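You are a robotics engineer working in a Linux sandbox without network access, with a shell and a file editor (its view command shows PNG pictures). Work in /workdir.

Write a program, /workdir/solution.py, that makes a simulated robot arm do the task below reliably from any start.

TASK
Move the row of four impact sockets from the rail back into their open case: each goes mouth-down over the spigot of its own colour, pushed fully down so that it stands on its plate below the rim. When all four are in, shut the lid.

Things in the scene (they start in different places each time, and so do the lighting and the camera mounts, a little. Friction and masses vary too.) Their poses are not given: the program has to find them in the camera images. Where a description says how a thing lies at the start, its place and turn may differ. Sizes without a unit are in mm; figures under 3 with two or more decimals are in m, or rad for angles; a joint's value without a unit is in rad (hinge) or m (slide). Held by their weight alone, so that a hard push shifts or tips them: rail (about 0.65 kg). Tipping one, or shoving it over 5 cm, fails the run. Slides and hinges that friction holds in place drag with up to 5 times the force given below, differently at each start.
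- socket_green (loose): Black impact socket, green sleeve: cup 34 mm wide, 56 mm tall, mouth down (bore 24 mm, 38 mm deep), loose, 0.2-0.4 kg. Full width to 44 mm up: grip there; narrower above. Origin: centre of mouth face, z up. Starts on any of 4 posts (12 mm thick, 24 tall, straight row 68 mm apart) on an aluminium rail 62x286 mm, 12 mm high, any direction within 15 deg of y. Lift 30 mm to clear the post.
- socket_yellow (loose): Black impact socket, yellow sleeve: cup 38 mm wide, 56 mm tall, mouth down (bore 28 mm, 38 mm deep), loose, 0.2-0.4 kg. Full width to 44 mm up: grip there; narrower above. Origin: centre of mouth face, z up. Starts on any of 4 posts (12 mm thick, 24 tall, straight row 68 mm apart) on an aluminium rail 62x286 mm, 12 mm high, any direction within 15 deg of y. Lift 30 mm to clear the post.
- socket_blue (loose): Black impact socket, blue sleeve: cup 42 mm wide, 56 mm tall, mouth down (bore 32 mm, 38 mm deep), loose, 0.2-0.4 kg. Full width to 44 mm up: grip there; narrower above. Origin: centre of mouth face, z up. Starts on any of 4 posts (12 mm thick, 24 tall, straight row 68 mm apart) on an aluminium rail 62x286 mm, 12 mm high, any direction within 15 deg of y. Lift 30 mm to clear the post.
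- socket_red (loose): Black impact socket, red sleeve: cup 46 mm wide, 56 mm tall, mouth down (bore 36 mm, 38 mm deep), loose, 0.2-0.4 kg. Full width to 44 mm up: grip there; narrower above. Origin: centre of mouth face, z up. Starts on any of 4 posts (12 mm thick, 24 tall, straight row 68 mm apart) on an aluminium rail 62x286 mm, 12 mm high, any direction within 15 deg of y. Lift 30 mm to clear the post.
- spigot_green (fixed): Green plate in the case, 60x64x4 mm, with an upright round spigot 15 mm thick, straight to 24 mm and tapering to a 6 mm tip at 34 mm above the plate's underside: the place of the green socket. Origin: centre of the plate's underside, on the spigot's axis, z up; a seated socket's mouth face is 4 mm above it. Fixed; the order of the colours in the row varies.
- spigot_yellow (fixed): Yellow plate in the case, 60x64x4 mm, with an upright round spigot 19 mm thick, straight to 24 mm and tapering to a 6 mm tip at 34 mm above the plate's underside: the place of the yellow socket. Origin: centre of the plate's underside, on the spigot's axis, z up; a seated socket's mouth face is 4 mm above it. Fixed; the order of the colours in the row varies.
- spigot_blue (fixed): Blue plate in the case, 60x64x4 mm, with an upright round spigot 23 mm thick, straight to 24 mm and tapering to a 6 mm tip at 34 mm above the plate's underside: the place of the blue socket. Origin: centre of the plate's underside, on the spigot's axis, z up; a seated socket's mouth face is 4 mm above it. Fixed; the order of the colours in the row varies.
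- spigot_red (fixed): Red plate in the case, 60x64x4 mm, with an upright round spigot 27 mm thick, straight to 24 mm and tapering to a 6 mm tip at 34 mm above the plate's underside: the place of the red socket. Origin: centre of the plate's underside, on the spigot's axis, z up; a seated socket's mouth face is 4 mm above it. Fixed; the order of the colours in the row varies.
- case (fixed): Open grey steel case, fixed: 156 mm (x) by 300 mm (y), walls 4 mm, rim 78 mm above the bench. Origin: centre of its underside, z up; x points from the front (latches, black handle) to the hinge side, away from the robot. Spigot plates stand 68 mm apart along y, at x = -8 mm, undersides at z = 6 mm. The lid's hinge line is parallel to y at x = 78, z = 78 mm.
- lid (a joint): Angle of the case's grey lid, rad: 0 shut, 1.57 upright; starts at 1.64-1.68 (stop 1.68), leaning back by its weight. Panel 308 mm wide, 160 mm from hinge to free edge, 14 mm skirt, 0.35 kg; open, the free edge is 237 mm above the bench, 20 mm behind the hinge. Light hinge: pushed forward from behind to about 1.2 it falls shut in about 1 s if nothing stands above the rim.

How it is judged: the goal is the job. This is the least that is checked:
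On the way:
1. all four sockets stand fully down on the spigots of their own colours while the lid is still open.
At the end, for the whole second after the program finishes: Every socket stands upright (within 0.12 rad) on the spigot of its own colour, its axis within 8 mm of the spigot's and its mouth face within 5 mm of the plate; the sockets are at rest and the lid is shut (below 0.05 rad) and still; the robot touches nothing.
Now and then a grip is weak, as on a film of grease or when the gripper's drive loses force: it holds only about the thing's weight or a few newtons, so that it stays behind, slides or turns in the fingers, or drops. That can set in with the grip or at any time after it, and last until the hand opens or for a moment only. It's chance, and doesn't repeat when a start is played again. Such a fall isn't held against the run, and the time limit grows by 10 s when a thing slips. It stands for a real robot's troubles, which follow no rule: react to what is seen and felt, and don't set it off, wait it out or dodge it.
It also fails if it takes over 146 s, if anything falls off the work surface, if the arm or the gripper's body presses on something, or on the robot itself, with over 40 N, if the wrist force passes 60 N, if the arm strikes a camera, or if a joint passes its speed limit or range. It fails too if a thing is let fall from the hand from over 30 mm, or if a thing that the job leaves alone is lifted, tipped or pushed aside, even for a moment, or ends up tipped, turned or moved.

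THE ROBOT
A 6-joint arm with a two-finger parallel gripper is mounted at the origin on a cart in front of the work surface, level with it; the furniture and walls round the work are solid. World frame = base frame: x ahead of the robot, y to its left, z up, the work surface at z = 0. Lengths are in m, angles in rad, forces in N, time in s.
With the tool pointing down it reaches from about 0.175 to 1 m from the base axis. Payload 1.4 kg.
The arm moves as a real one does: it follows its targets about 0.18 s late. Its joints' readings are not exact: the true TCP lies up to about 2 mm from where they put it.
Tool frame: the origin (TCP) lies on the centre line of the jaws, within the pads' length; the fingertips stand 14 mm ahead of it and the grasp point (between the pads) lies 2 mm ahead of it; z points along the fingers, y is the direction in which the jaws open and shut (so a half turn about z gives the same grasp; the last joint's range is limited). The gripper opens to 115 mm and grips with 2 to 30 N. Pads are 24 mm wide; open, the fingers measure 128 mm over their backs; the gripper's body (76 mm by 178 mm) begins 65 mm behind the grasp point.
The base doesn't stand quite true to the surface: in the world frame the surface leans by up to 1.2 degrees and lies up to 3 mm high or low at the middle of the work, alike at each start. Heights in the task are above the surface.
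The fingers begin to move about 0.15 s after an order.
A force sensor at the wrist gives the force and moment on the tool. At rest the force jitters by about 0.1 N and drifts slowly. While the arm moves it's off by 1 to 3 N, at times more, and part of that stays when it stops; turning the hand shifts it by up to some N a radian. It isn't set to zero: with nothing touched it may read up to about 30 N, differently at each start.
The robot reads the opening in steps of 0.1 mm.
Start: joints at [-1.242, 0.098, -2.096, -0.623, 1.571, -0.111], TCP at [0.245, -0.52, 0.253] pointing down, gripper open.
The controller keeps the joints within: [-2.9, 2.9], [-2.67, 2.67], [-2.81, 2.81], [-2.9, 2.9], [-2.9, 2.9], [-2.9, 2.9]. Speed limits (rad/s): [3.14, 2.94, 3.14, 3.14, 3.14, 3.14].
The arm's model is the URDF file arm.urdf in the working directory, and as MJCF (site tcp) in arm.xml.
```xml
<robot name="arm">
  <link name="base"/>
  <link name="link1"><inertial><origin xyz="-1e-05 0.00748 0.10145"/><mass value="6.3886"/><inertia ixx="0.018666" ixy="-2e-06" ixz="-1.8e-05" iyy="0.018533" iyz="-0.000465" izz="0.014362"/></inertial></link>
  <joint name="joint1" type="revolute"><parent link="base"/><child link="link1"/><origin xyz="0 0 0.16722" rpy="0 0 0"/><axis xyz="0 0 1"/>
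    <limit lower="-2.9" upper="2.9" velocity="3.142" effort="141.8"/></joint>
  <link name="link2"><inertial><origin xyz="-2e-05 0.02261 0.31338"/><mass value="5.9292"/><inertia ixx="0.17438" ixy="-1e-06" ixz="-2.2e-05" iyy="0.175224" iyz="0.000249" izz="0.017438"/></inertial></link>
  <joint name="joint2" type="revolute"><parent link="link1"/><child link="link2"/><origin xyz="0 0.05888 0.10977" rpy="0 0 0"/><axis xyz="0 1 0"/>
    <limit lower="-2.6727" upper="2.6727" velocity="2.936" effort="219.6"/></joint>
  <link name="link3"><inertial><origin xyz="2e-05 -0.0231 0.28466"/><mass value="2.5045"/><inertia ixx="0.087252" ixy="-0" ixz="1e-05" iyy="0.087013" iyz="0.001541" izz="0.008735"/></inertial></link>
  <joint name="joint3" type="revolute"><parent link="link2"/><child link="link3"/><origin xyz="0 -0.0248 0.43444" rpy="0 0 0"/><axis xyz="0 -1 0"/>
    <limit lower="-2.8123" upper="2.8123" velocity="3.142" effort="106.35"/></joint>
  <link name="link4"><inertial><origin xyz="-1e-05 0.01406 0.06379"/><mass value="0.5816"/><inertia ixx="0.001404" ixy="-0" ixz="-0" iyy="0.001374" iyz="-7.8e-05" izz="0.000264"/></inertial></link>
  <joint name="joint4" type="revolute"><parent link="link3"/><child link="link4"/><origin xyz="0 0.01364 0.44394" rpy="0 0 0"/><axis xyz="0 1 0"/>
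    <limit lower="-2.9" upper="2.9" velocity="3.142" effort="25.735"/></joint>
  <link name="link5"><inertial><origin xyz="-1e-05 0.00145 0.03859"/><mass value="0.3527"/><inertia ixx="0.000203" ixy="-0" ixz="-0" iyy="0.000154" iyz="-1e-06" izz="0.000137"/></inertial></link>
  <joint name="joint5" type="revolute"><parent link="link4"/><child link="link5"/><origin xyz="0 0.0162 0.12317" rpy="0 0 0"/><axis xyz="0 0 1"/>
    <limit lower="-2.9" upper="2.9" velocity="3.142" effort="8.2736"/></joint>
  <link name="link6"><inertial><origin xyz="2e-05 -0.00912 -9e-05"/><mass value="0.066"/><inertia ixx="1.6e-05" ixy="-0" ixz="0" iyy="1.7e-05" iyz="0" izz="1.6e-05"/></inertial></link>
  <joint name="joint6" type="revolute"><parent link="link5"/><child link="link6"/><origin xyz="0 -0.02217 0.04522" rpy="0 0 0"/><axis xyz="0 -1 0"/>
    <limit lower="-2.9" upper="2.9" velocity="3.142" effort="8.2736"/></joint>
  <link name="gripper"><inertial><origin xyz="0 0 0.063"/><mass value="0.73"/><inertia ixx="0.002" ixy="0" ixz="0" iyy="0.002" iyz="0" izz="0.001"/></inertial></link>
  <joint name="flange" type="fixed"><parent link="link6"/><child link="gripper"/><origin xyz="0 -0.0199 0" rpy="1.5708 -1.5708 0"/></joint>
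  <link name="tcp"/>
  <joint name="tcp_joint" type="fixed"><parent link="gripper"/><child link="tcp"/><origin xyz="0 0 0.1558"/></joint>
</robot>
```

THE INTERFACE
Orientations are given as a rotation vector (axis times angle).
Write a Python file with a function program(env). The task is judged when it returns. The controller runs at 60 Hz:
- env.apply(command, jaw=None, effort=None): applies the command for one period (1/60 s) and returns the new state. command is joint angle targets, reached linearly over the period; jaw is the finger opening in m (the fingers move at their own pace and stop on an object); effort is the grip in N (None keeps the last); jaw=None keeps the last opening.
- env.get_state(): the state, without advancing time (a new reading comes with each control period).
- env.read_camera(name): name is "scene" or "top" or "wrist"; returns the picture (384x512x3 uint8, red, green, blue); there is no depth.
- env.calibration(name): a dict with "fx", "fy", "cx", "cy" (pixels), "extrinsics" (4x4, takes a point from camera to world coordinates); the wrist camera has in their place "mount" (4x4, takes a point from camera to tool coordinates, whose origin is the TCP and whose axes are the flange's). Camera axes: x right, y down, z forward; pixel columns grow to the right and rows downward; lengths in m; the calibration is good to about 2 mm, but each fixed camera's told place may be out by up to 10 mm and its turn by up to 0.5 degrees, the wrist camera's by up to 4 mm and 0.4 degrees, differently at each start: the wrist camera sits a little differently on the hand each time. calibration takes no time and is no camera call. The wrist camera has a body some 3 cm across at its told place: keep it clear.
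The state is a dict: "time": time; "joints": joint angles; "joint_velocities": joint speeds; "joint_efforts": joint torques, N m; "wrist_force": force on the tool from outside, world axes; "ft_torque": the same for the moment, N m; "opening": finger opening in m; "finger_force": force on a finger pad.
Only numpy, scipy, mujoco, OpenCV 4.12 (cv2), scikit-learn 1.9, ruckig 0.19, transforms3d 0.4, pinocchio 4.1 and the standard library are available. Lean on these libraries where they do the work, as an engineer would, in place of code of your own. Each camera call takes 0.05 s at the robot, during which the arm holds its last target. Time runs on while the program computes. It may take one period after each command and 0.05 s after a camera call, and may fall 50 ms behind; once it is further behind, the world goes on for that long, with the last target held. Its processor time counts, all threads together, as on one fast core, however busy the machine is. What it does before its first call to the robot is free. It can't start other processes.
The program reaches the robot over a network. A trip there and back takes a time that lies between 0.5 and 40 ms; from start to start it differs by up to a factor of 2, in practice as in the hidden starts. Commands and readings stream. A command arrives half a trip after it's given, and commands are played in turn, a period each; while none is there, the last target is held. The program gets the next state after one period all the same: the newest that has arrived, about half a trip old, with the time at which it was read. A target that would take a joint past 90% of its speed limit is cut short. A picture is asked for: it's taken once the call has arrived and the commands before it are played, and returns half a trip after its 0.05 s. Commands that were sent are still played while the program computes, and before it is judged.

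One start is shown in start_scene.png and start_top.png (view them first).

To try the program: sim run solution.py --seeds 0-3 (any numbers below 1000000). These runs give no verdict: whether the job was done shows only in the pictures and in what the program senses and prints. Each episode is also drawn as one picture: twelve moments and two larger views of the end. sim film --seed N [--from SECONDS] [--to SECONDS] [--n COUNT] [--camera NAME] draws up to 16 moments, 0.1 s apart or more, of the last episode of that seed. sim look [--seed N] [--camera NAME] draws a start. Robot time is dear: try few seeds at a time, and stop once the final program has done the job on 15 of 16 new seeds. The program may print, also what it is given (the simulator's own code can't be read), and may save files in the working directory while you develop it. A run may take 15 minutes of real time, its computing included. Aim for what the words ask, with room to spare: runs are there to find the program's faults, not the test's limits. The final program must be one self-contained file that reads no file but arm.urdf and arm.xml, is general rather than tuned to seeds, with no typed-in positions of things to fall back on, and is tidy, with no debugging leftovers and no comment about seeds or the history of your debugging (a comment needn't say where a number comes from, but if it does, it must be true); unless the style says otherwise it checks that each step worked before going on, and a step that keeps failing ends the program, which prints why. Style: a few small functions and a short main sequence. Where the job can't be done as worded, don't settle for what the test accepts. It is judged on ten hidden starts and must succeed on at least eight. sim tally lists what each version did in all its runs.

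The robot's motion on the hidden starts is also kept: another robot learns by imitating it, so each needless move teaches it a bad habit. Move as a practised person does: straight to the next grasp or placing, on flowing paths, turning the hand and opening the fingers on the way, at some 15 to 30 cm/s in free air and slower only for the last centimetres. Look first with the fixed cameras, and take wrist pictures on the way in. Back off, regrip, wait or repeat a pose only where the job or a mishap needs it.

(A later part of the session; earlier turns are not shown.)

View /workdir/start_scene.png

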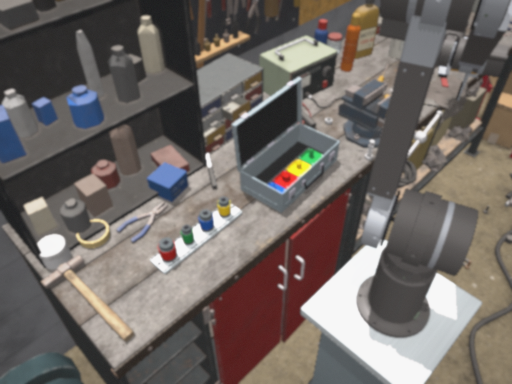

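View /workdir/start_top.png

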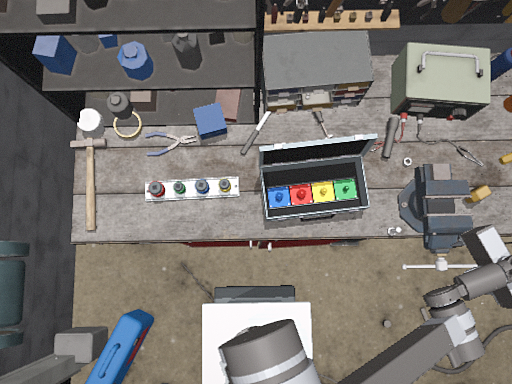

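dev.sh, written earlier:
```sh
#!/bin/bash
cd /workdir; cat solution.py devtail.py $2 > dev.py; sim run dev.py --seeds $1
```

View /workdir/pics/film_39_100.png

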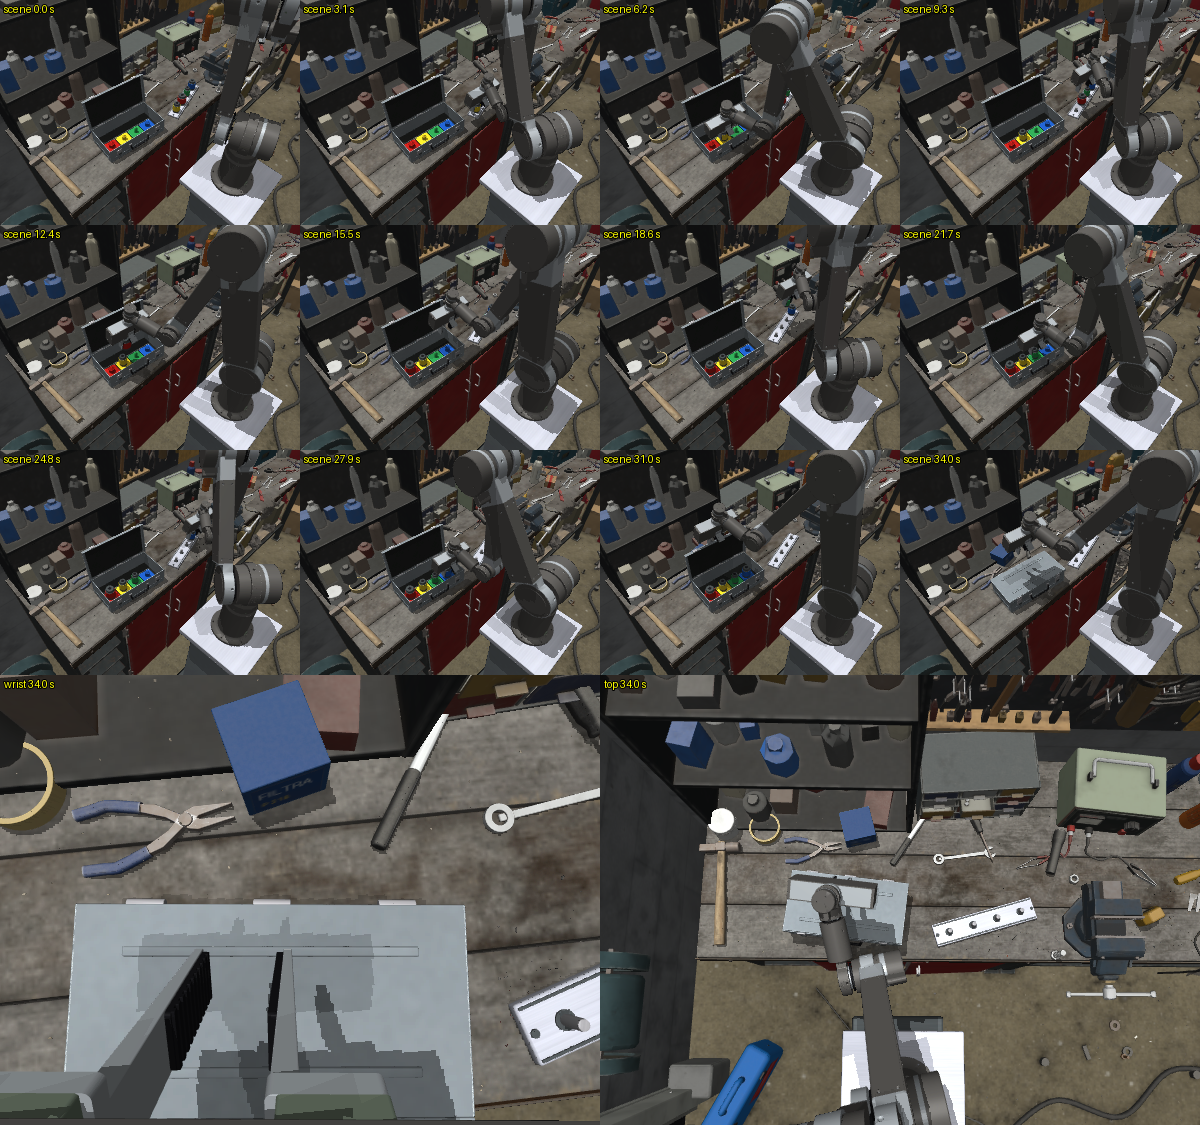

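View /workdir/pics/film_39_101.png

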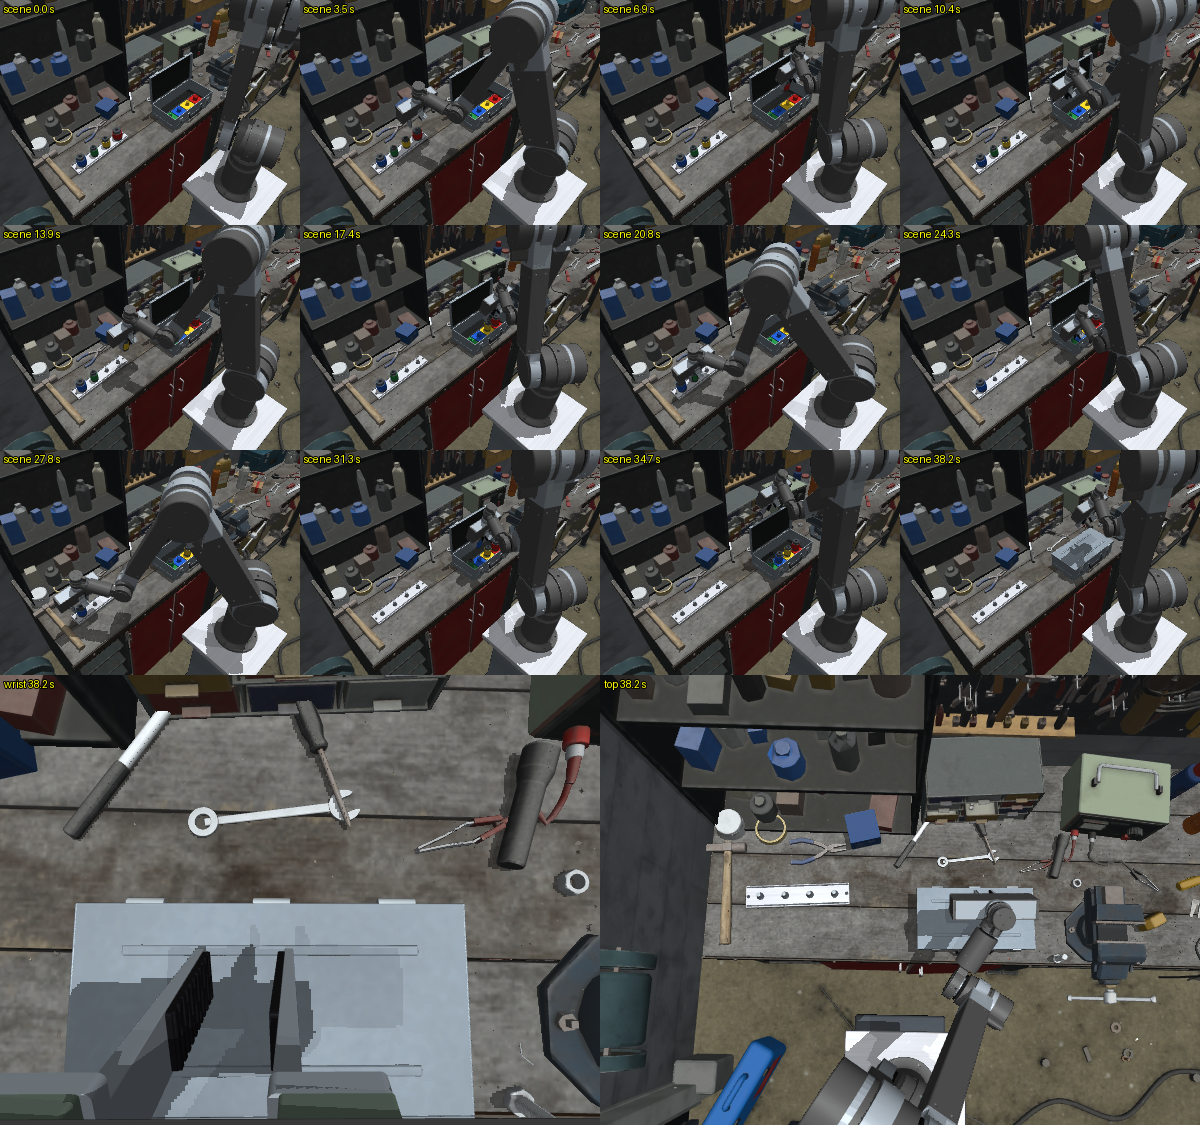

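```bash
cd /workdir && sim run solution.py --seeds 104-107
```

```text
seed 104: ran (38.33 s, 0.36 s of it while the program computed)
  peaks (forces smoothed over 0.04 s; joint_speed as a share of its limit): {'wrist_N': 15.82, 'joint_speed': 0.33}
  printed:
    red: the socket slipped out of the hand
    done: four sockets seated and the lid shut
seed 105: ran (34.13 s, 0.05 s of it while the program computed)
  peaks (forces smoothed over 0.04 s; joint_speed as a share of its limit): {'wrist_N': 20.31, 'joint_speed': 0.35}
  printed:
    done: four sockets seated and the lid shut
seed 106: ran (43.13 s, 0.4 s of it while the program computed)
  peaks (forces smoothed over 0.04 s; joint_speed as a share of its limit): {'wrist_N': 29.88, 'joint_speed': 0.35}
  printed:
    done: four sockets seated and the lid shut
seed 107: ran (42.76 s, 2.17 s of it while the program computed)
  peaks (forces smoothed over 0.04 s; joint_speed as a share of its limit): {'wrist_N': 29.66, 'joint_speed': 0.33}
  printed:
    red: the fingers met something on the way down
    red: the fingers met something on the way down
    red: the fingers met something on the way down
    red: the fingers met something on the way down
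    red: the fingers met something on the way down
    red: the fingers met something on the way down
    red: the fingers met something on the way down
    stopped: the red socket is not seated after 7 grasps
seed 104 drawn, picture: /workdir/pics/film_43_104.png
seed 105 drawn, picture: /workdir/pics/film_43_105.png
seed 106 drawn, picture: /workdir/pics/film_43_106.png
seed 107 drawn, picture: /workdir/pics/film_43_107.png
4 run
```

View /workdir/pics/film_43_107.png

View /workdir/pics/film_43_106.png

View /workdir/pics/film_43_104.png

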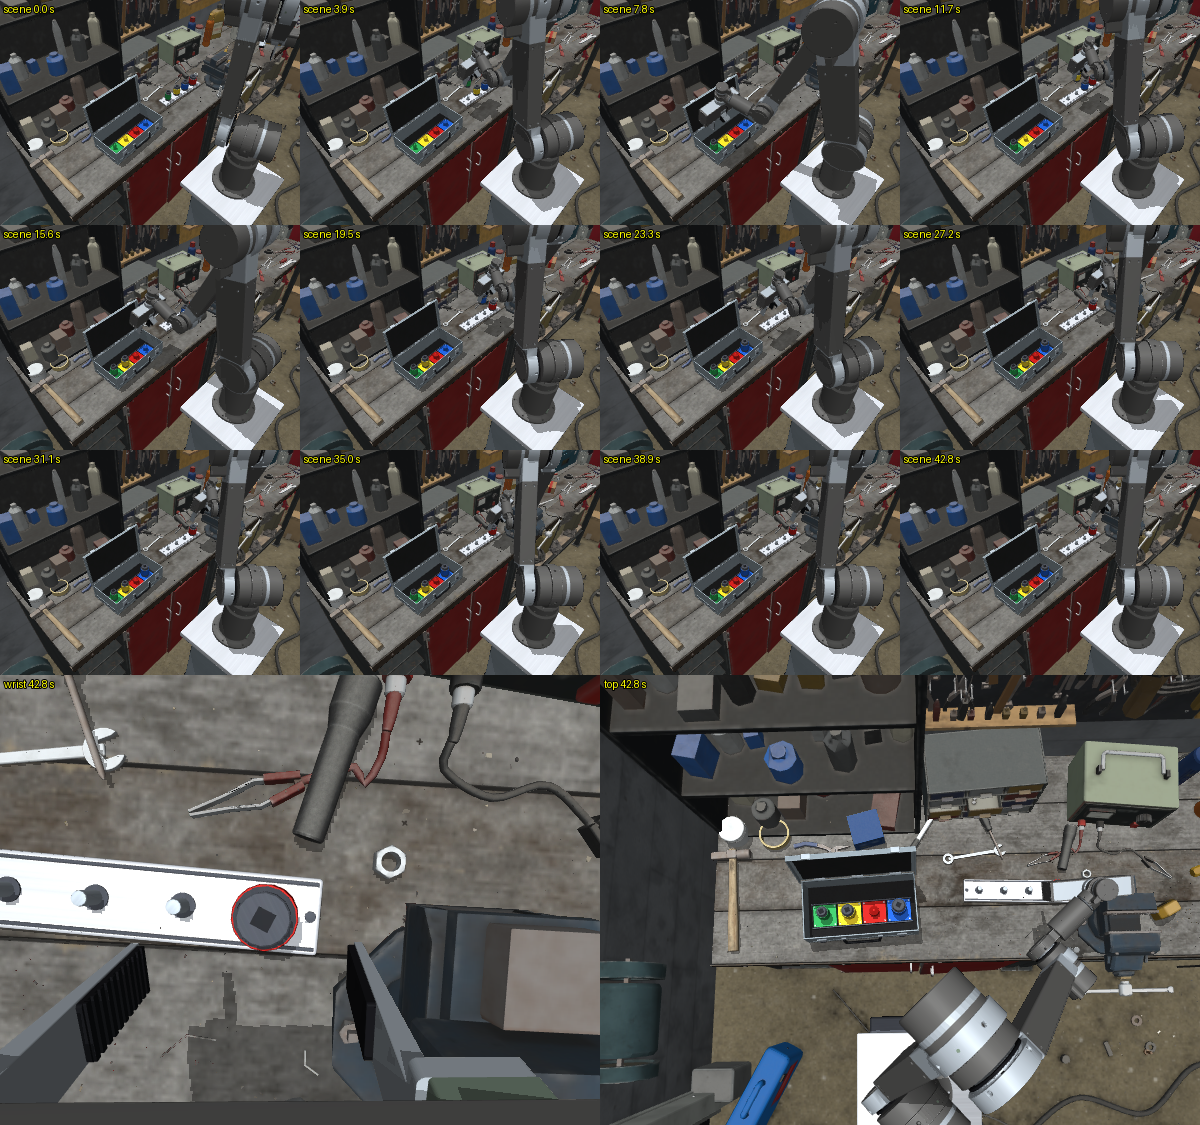

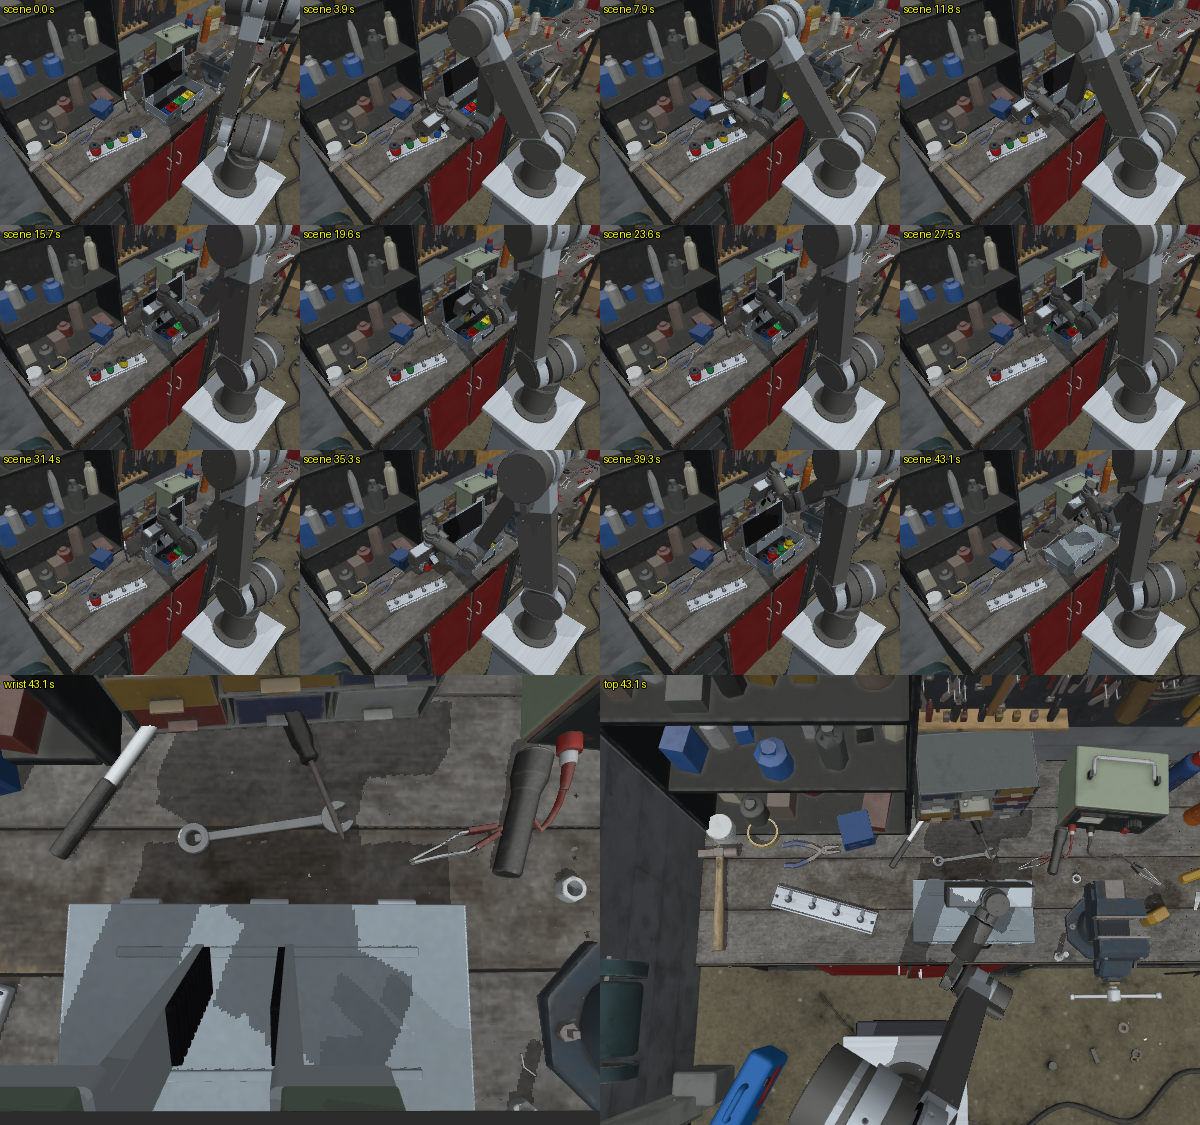

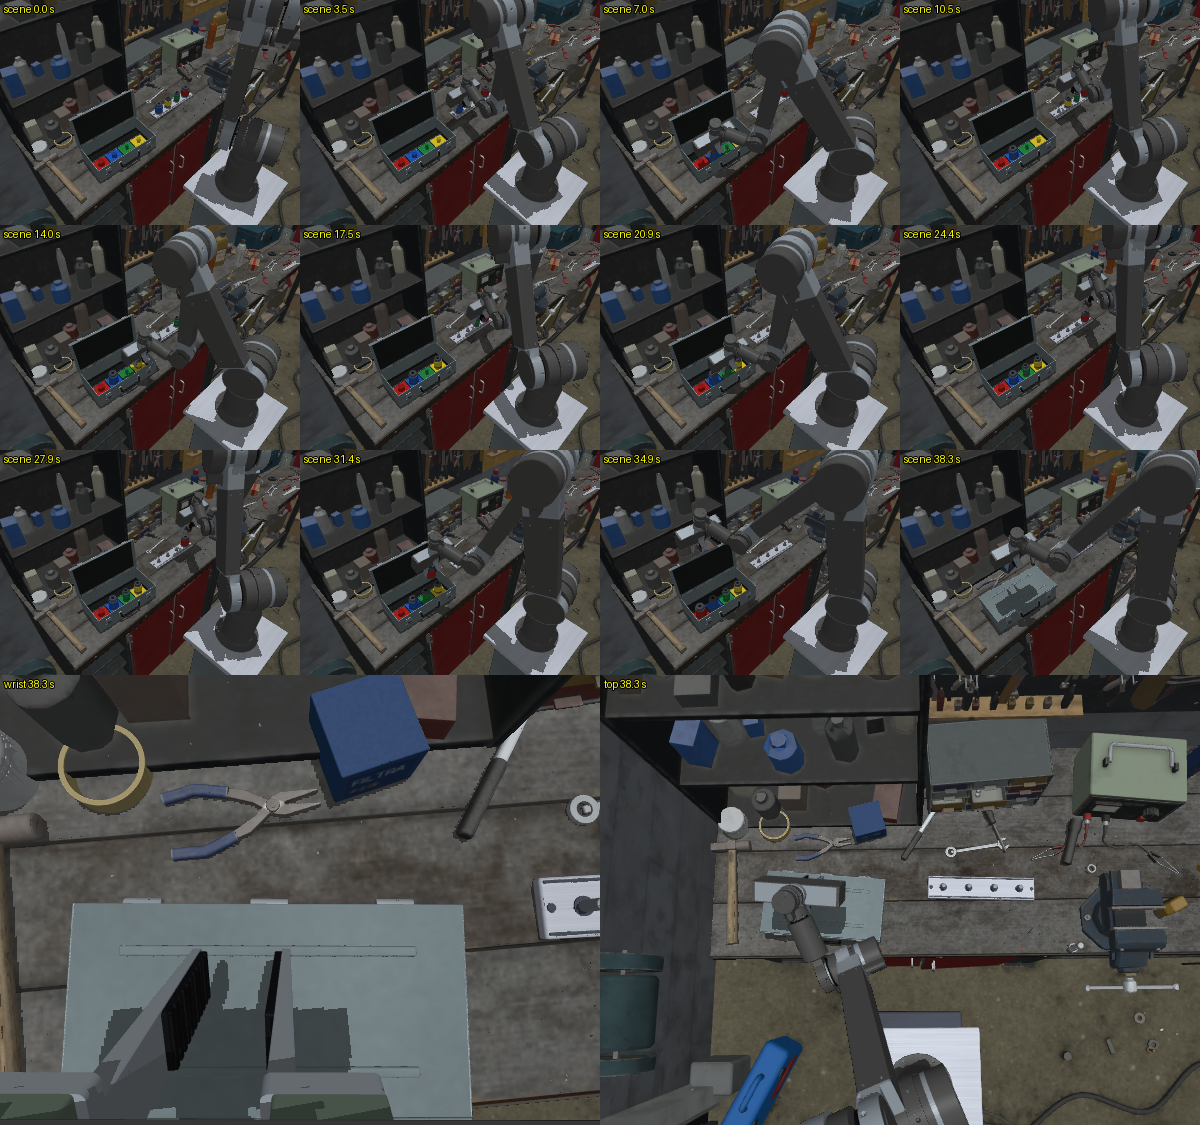

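```bash
cd /workdir && sed -i 's/cat solution.py/cat dev_solution.py/' dev.sh && ls data | head -100; ls pics | head -100; cat t8.py ed.py; sim --help 2>&1 | head -30
```

```bash
cd /workdir && cat dev_solution.py devtail.py > dev.py && sim run dev.py --seeds 106
```

```text
looks
p_1799214517379.pkl
p_1799214517443.pkl
probe.pkl
run_01518.pkl
run_01885.pkl
run_03159.pkl
run_16162.pkl
run_24602.pkl
run_26885.pkl
run_27504.pkl
run_28203.pkl
run_29115.pkl
run_32557.pkl
run_32760.pkl
run_34944.pkl
run_38496.pkl
run_53175.pkl
run_76348.pkl
run_77399.pkl
run_78501.pkl
run_79117.pkl
run_84570.pkl
run_91512.pkl
run_96386.pkl
run_98492.pkl
film_12_5.png
film_12_6.png
film_12_7.png
film_12_8.png
film_14_1.png
film_14_2.png
film_15_4.png
film_16_33.png
film_20_10.png
film_20_11.png
film_20_12.png
film_20_13.png
film_24_14.png
film_24_15.png
film_24_16.png
film_24_17.png
film_26_14.png
film_26_15.png
film_28_14.png
film_28_15.png
film_30_20.png
film_30_21.png
film_32_22.png
film_32_23.png
film_34_24.png
film_34_25.png
film_35_24.png
film_39_100.png
film_39_101.png
film_39_102.png
film_39_103.png
film_3_0.png
film_43_104.png
film_43_105.png
film_43_106.png
film_43_107.png
film_4_0.png
film_8_1.png
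film_8_2.png
film_8_3.png
film_8_4.png
part_0_12.png
from solution import *
import pickle
from probe import fk
def load(tag):
    pics,log=pickle.load(open(f'data/run_{tag}.pkl','rb'))
    return [Picture(p['im'],p['c'],*( (fk(p['a']['joints']),p['a']['opening']) if p['n']=='wrist' else ())) for p in pics]
COL=np.array([(0,255,0),(0,255,255),(255,80,0),(0,0,255)])
def vis(p): return np.uint8(np.clip(p.masks/255@COL+p.image[...,::-1]//4,0,255))
if __name__=='__main__':
  out=[]
  for tag,i in (('76348',4),('76348',9),('32557',7),('32557',8),('32557',10),('96386',17)):
    p=load(tag)[i];out.append(cv2.resize(np.hstack([p.image[140:330,60:,::-1],vis(p)[140:330,60:]]),None,fx=1.8,fy=1.8))
  cv2.imwrite('/tmp/a.png',np.vstack(out))
  p=load('76348')[4];h=cv2.cvtColor(p.image,cv2.COLOR_RGB2HSV)
  print(np.c_[p.image[215,436:475:2],h[215,436:475:2]].tolist()); print(np.c_[p.image[175:204:2,260],h[175:204:2,260]].tolist())
  p=load('32557')[7];h=cv2.cvtColor(p.image,cv2.COLOR_RGB2HSV)
  print(np.c_[p.image[216:240,208],h[216:240,208]].tolist());print(h[240,325],h[262,420])
s=open('solution.py').read()
def rep(a,b):
    global s
    assert s.count(a)>=1,a
    s=s.replace(a,b)
def between(a,b,new):
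    global s
    i=s.index(a); j=s.index(b,i) if b else len(s)
    s=s[:i]+new+s[j:]
def save(): open('solution.py','w').write(s)
usage: sim [-h] {run,look,film,tally} ...

positional arguments:
  {run,look,film,tally}

options:
  -h, --help            show this help message and exit
```

```text
seed 106: ran (43.63 s, 0.38 s of it while the program computed)
  peaks (forces smoothed over 0.04 s; joint_speed as a share of its limit): {'wrist_N': 29.95, 'joint_speed': 0.35}
  printed:
    grasp [ 0.4514  0.1069  0.044  -0.0112  0.26  ] 0.004 True (0, np.float64(0.2599999999999998))
    camera 0.0025000000000000083
    standing blue [0.4549 0.1241 0.0077] 0.4120629
    standing blue [0.454  0.1164 0.008 ] 0.19676706
    held blue [-0.0035  0.0001  0.0041] [ 0.087  -0.0015  0.9962] 0.20031956
    set down [ 0.536   0.094   0.0241 -0.3927  0.3538] 0
    hole 0.6960618854043661
    fallen blue [0.5388 0.094  0.0309] [-0.0012  0.0026  1.    ] 0.17504431 13
    grasp [ 0.5383  0.0947  0.028  -0.0112  0.26  ] 0.004 True (0, np.float64(0.25999999833006315))
    via [ 0.4437  0.0454  0.145  -0.0112  0.26  ] 0.010098437533951735 0.008
    held blue [0.0005 0.0002 0.0057] [-0.0173 -0.0004  0.9998] 0.07910774
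    via [ 0.392   0.0372  0.145  -0.0112  0.2577] 0.009445130056876718 0.008
    case [ 0.4654 -0.1789 -0.0065] -0.008519665197768443 0.021687042
    touch True 0.0041 14.35
    seated blue [-0.0004  0.0006  0.0051] 0.06182251
    grasp [ 0.4722  0.1819  0.04   -0.0085  0.26  ] 0.004 True (0, np.float64(0.2599999999999998))
    standing yellow [0.4717 0.1828 0.0053] 0.3779794
    held yellow [-0.0048  0.0004  0.0042] [ 0.1266 -0.0022  0.992 ] 0.29860222
    held yellow [-0.0081  0.0018 -0.015 ] [ 0.1342 -0.0022  0.991 ] 0.4927122
    touch True -0.0062 21.4833
    seated yellow [ 0.0027 -0.0011  0.0038] 0.05896887
    grasp [ 0.4899  0.2483  0.0373 -0.0085  0.26  ] 0.004 True (0, np.float64(0.2599999999999998))
    standing green [0.49   0.2493 0.003 ] 0.41389242
    held green [0.001  0.0004 0.0102] [ 0.0043 -0.0029  1.    ] 0.11784513
    touch True 0.0041 29.5917
    seated green [ 0.0022 -0.0015  0.0059] 0.047486935
    grasp [ 0.5082  0.3148  0.035  -0.0085  0.26  ] 0.004 True (0, np.float64(0.2599999999999998))
    standing red [0.5105 0.3128 0.0087] 0.20256035
    held red [-0.0027  0.0002  0.0027] [ 0.0606 -0.0026  0.9982] 0.14786296
    touch True -0.0044 37.8417
    seated red [ 0.0023 -0.0008  0.0105] 0.04731531
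    lid 0.1 0.0
    done: four sockets seated and the lid shut
    TAG 47609 end 42.2667
seed 106 drawn, picture: /workdir/pics/film_44_106.png
1 run
```

```bash
cd /workdir && ls data/looks | head -8; ls data/looks | wc -l; cat > t16.py <<'EOF'
from t8 import *
P=load('47609')
print(len(P))
out=[]
for i in (2,3,4,9,10,12,13,15,16):
    p=P[i]; out.append(cv2.resize(np.hstack([p.image[100:384,100:400,::-1],vis(p)[100:384,100:400]]),None,fx=1,fy=1))
cv2.imwrite('/tmp/a.png',np.vstack([np.hstack(out[i:i+3]) for i in (0,3,6)]))
EOF
python t16.py
```

View /tmp/a.png

```text
scene_0.png
scene_1.png
scene_10.png
scene_11.png
scene_12.png
scene_13.png
scene_14.png
scene_15.png
80
19
```

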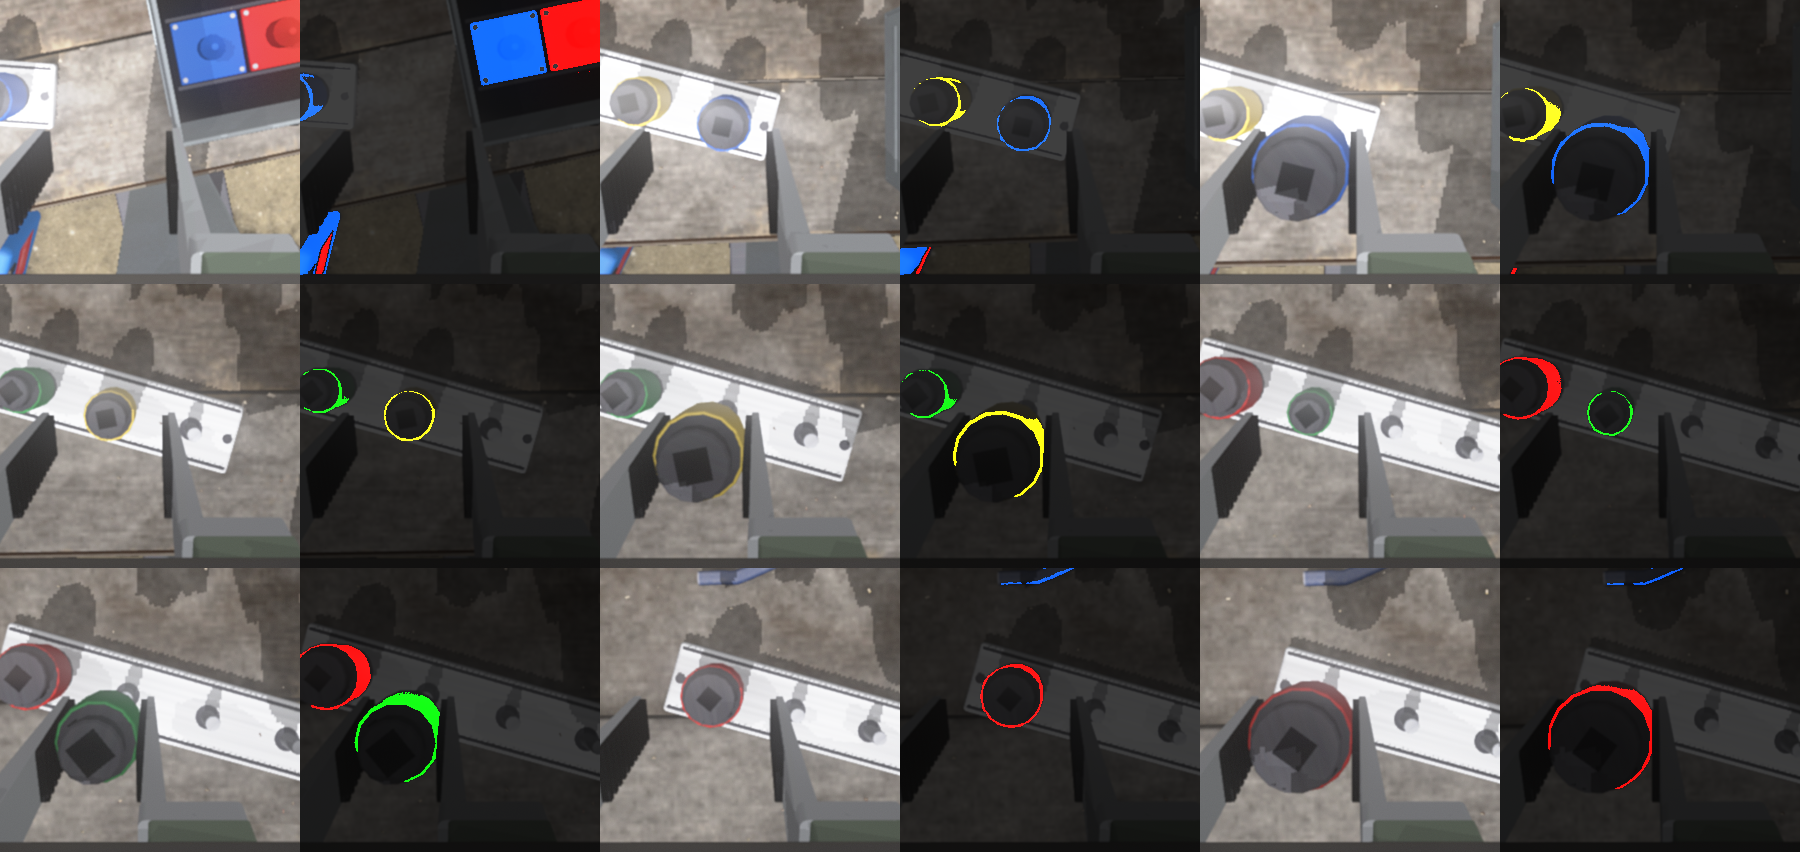

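```bash
cd /workdir && cat > t17.py <<'EOF'
from t8 import *
P=load('47609')
for i,x in ((4,208),(10,212),(16,212)):
    p=P[i];h=cv2.cvtColor(p.image,cv2.COLOR_RGB2HSV)
    print(i,[(y,*h[y,x].tolist(),int(np.ptp(p.image[y,x]))) for y in range(204,234,2)])
ims=[]
for s in range(40):
    im=cv2.imread(f'data/looks/top_{s}.png'); 
    im=cv2.resize(im,(512,384)); im=im[120:290,60:512].copy(); cv2.putText(im,str(s),(4,16),0,.6,(0,255,255),2); ims.append(im)
cv2.imwrite('/tmp/a.png',np.vstack([np.hstack(ims[i:i+4]) for i in range(0,40,4)]))
print(cv2.imread('data/looks/top_0.png').shape)
EOF
python t17.py
```

View /tmp/a.png

```text
4 [(204, 0, 0, 255, 0), (206, 0, 0, 255, 0), (208, 0, 0, 255, 0), (210, 0, 0, 255, 0), (212, 0, 0, 255, 0), (214, 90, 1, 255, 1), (216, 114, 41, 203, 33), (218, 113, 44, 198, 34), (220, 114, 46, 195, 35), (222, 114, 52, 192, 39), (224, 113, 80, 218, 68), (226, 113, 77, 214, 65), (228, 116, 12, 154, 7), (230, 120, 10, 149, 6), (232, 120, 12, 146, 7)]
10 [(204, 120, 1, 244, 1), (206, 120, 1, 245, 1), (208, 105, 2, 244, 2), (210, 120, 2, 242, 2), (212, 120, 1, 244, 1), (214, 120, 1, 246, 1), (216, 150, 1, 238, 1), (218, 22, 41, 168, 27), (220, 22, 55, 153, 33), (222, 21, 58, 154, 35), (224, 22, 62, 151, 37), (226, 23, 68, 149, 40), (228, 22, 76, 150, 45), (230, 23, 103, 181, 73), (232, 23, 108, 193, 82)]
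16 [(204, 120, 1, 233, 1), (206, 135, 2, 236, 2), (208, 135, 2, 235, 2), (210, 135, 2, 237, 2), (212, 173, 15, 208, 12), (214, 178, 52, 132, 27), (216, 179, 54, 133, 28), (218, 178, 61, 130, 31), (220, 179, 83, 141, 46), (222, 0, 100, 156, 61), (224, 169, 26, 106, 11), (226, 132, 13, 99, 5), (228, 150, 8, 96, 3), (230, 143, 11, 93, 4), (232, 150, 11, 89, 4)]
(384, 512, 3)
```

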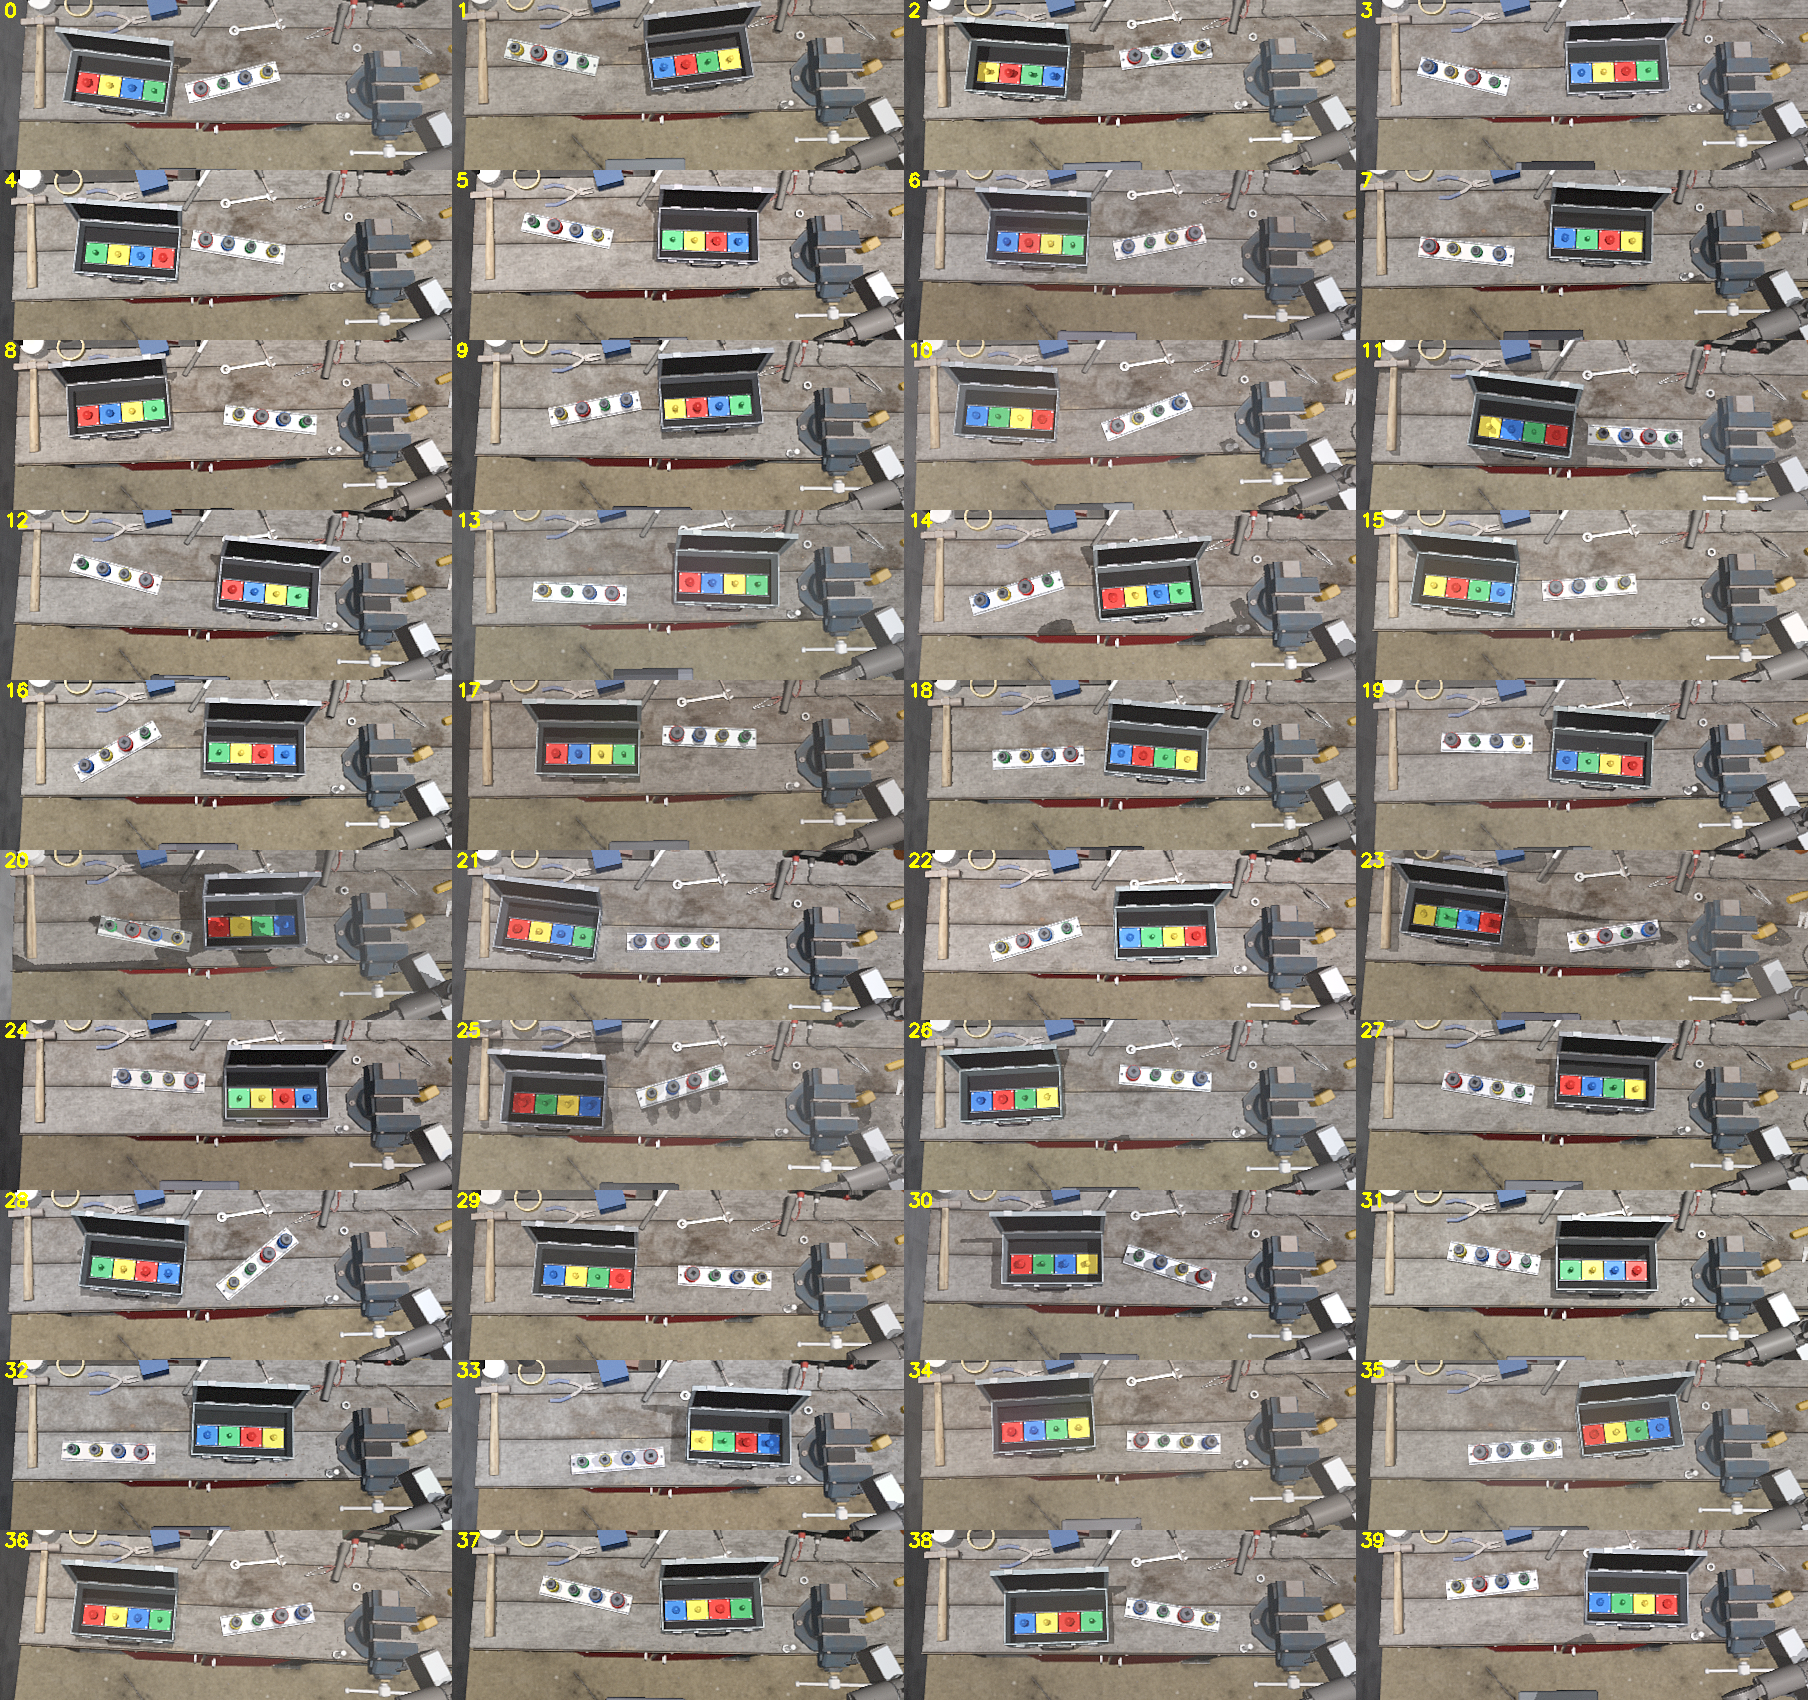

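```bash
cd /workdir && cat > t18.py <<'EOF'
from t8 import *
import glob
pics,log=pickle.load(open('data/run_47609.pkl','rb'))
ct,cs=pics[0]['c'],pics[1]['c']
print(ct['extrinsics'][:3,3],ct['fx'],cs['extrinsics'][:3,3],pics[2]['c']['fx'])
np.set_printoptions(precision=3,suppress=True)
for f in sorted(glob.glob('data/run_*.pkl')):
    pics,log=pickle.load(open(f,'rb'))
    try:
        w=survey(Picture(pics[0]['im'],pics[0]['c']),Picture(pics[1]['im'],pics[1]['c']))
        print(f[9:14],w.case[:2,3],round(heading(w.case),2),w.rail[:2,3],round(heading(w.rail),2))
    except Exception as e: print(f,e)
P=load('47609')
cv2.imwrite('/tmp/a.png',np.hstack([cv2.resize(P[0].image[140:300,370:512,::-1],None,fx=5,fy=5),cv2.resize(P[1].image[30:190,300:460,::-1],None,fx=5,fy=5)]))
EOF
python t18.py
```

View /tmp/a.png

```text
[ 0.20729001 -0.0121088   1.35957975] 450.45356901288096 [-0.15875685  0.6236002   0.9613452 ] 319.484833181645
01518 [0.485 0.258] -0.1 [ 0.522 -0.196] 0.1
01885 [0.465 0.184] -0.02 [ 0.468 -0.184] 0.25
03159 [0.47 0.27] -0.09 [ 0.451 -0.153] 0.34
16162 [ 0.459 -0.122] 0.1 [0.458 0.271] 0.3
24602 [ 0.445 -0.2  ] 0.0 [0.489 0.147] -0.11
26885 [ 0.479 -0.156] -0.06 [0.44  0.239] -0.15
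27504 [0.465 0.277] -0.12 [ 0.456 -0.09 ] 0.09
28203 [ 0.466 -0.168] -0.04 [0.468 0.253] 0.52
29115 [ 0.455 -0.185] 0.03 [0.436 0.203] 0.31
32557 [0.462 0.202] -0.11 [ 0.467 -0.124] -0.2
32760 [0.471 0.304] -0.1 [ 0.436 -0.078] 0.04
34944 [ 0.473 -0.246] -0.07 [0.408 0.113] 0.07
38496 [ 0.464 -0.208] -0.06 [0.437 0.225] -0.05
47609 [ 0.46  -0.184] -0.01 [0.479 0.205] -0.27
53175 [0.482 0.274] -0.1 [ 0.429 -0.21 ] 0.17
76348 [ 0.482 -0.138] 0.11 [0.5   0.302] -0.22
77399 [0.496 0.227] 0.06 [ 0.45  -0.229] -0.14
78501 [0.458 0.192] -0.04 [ 0.492 -0.171] -0.05
79117 [ 0.463 -0.19 ] 0.01 [0.436 0.137] -0.21
84570 [ 0.485 -0.173] -0.06 [0.519 0.253] -0.27
91512 [ 0.475 -0.187] 0.02 [0.459 0.277] -0.25
96386 [0.452 0.25 ] -0.13 [ 0.456 -0.091] 0.24
98492 [0.433 0.098] -0.11 [ 0.411 -0.238] -0.04
```

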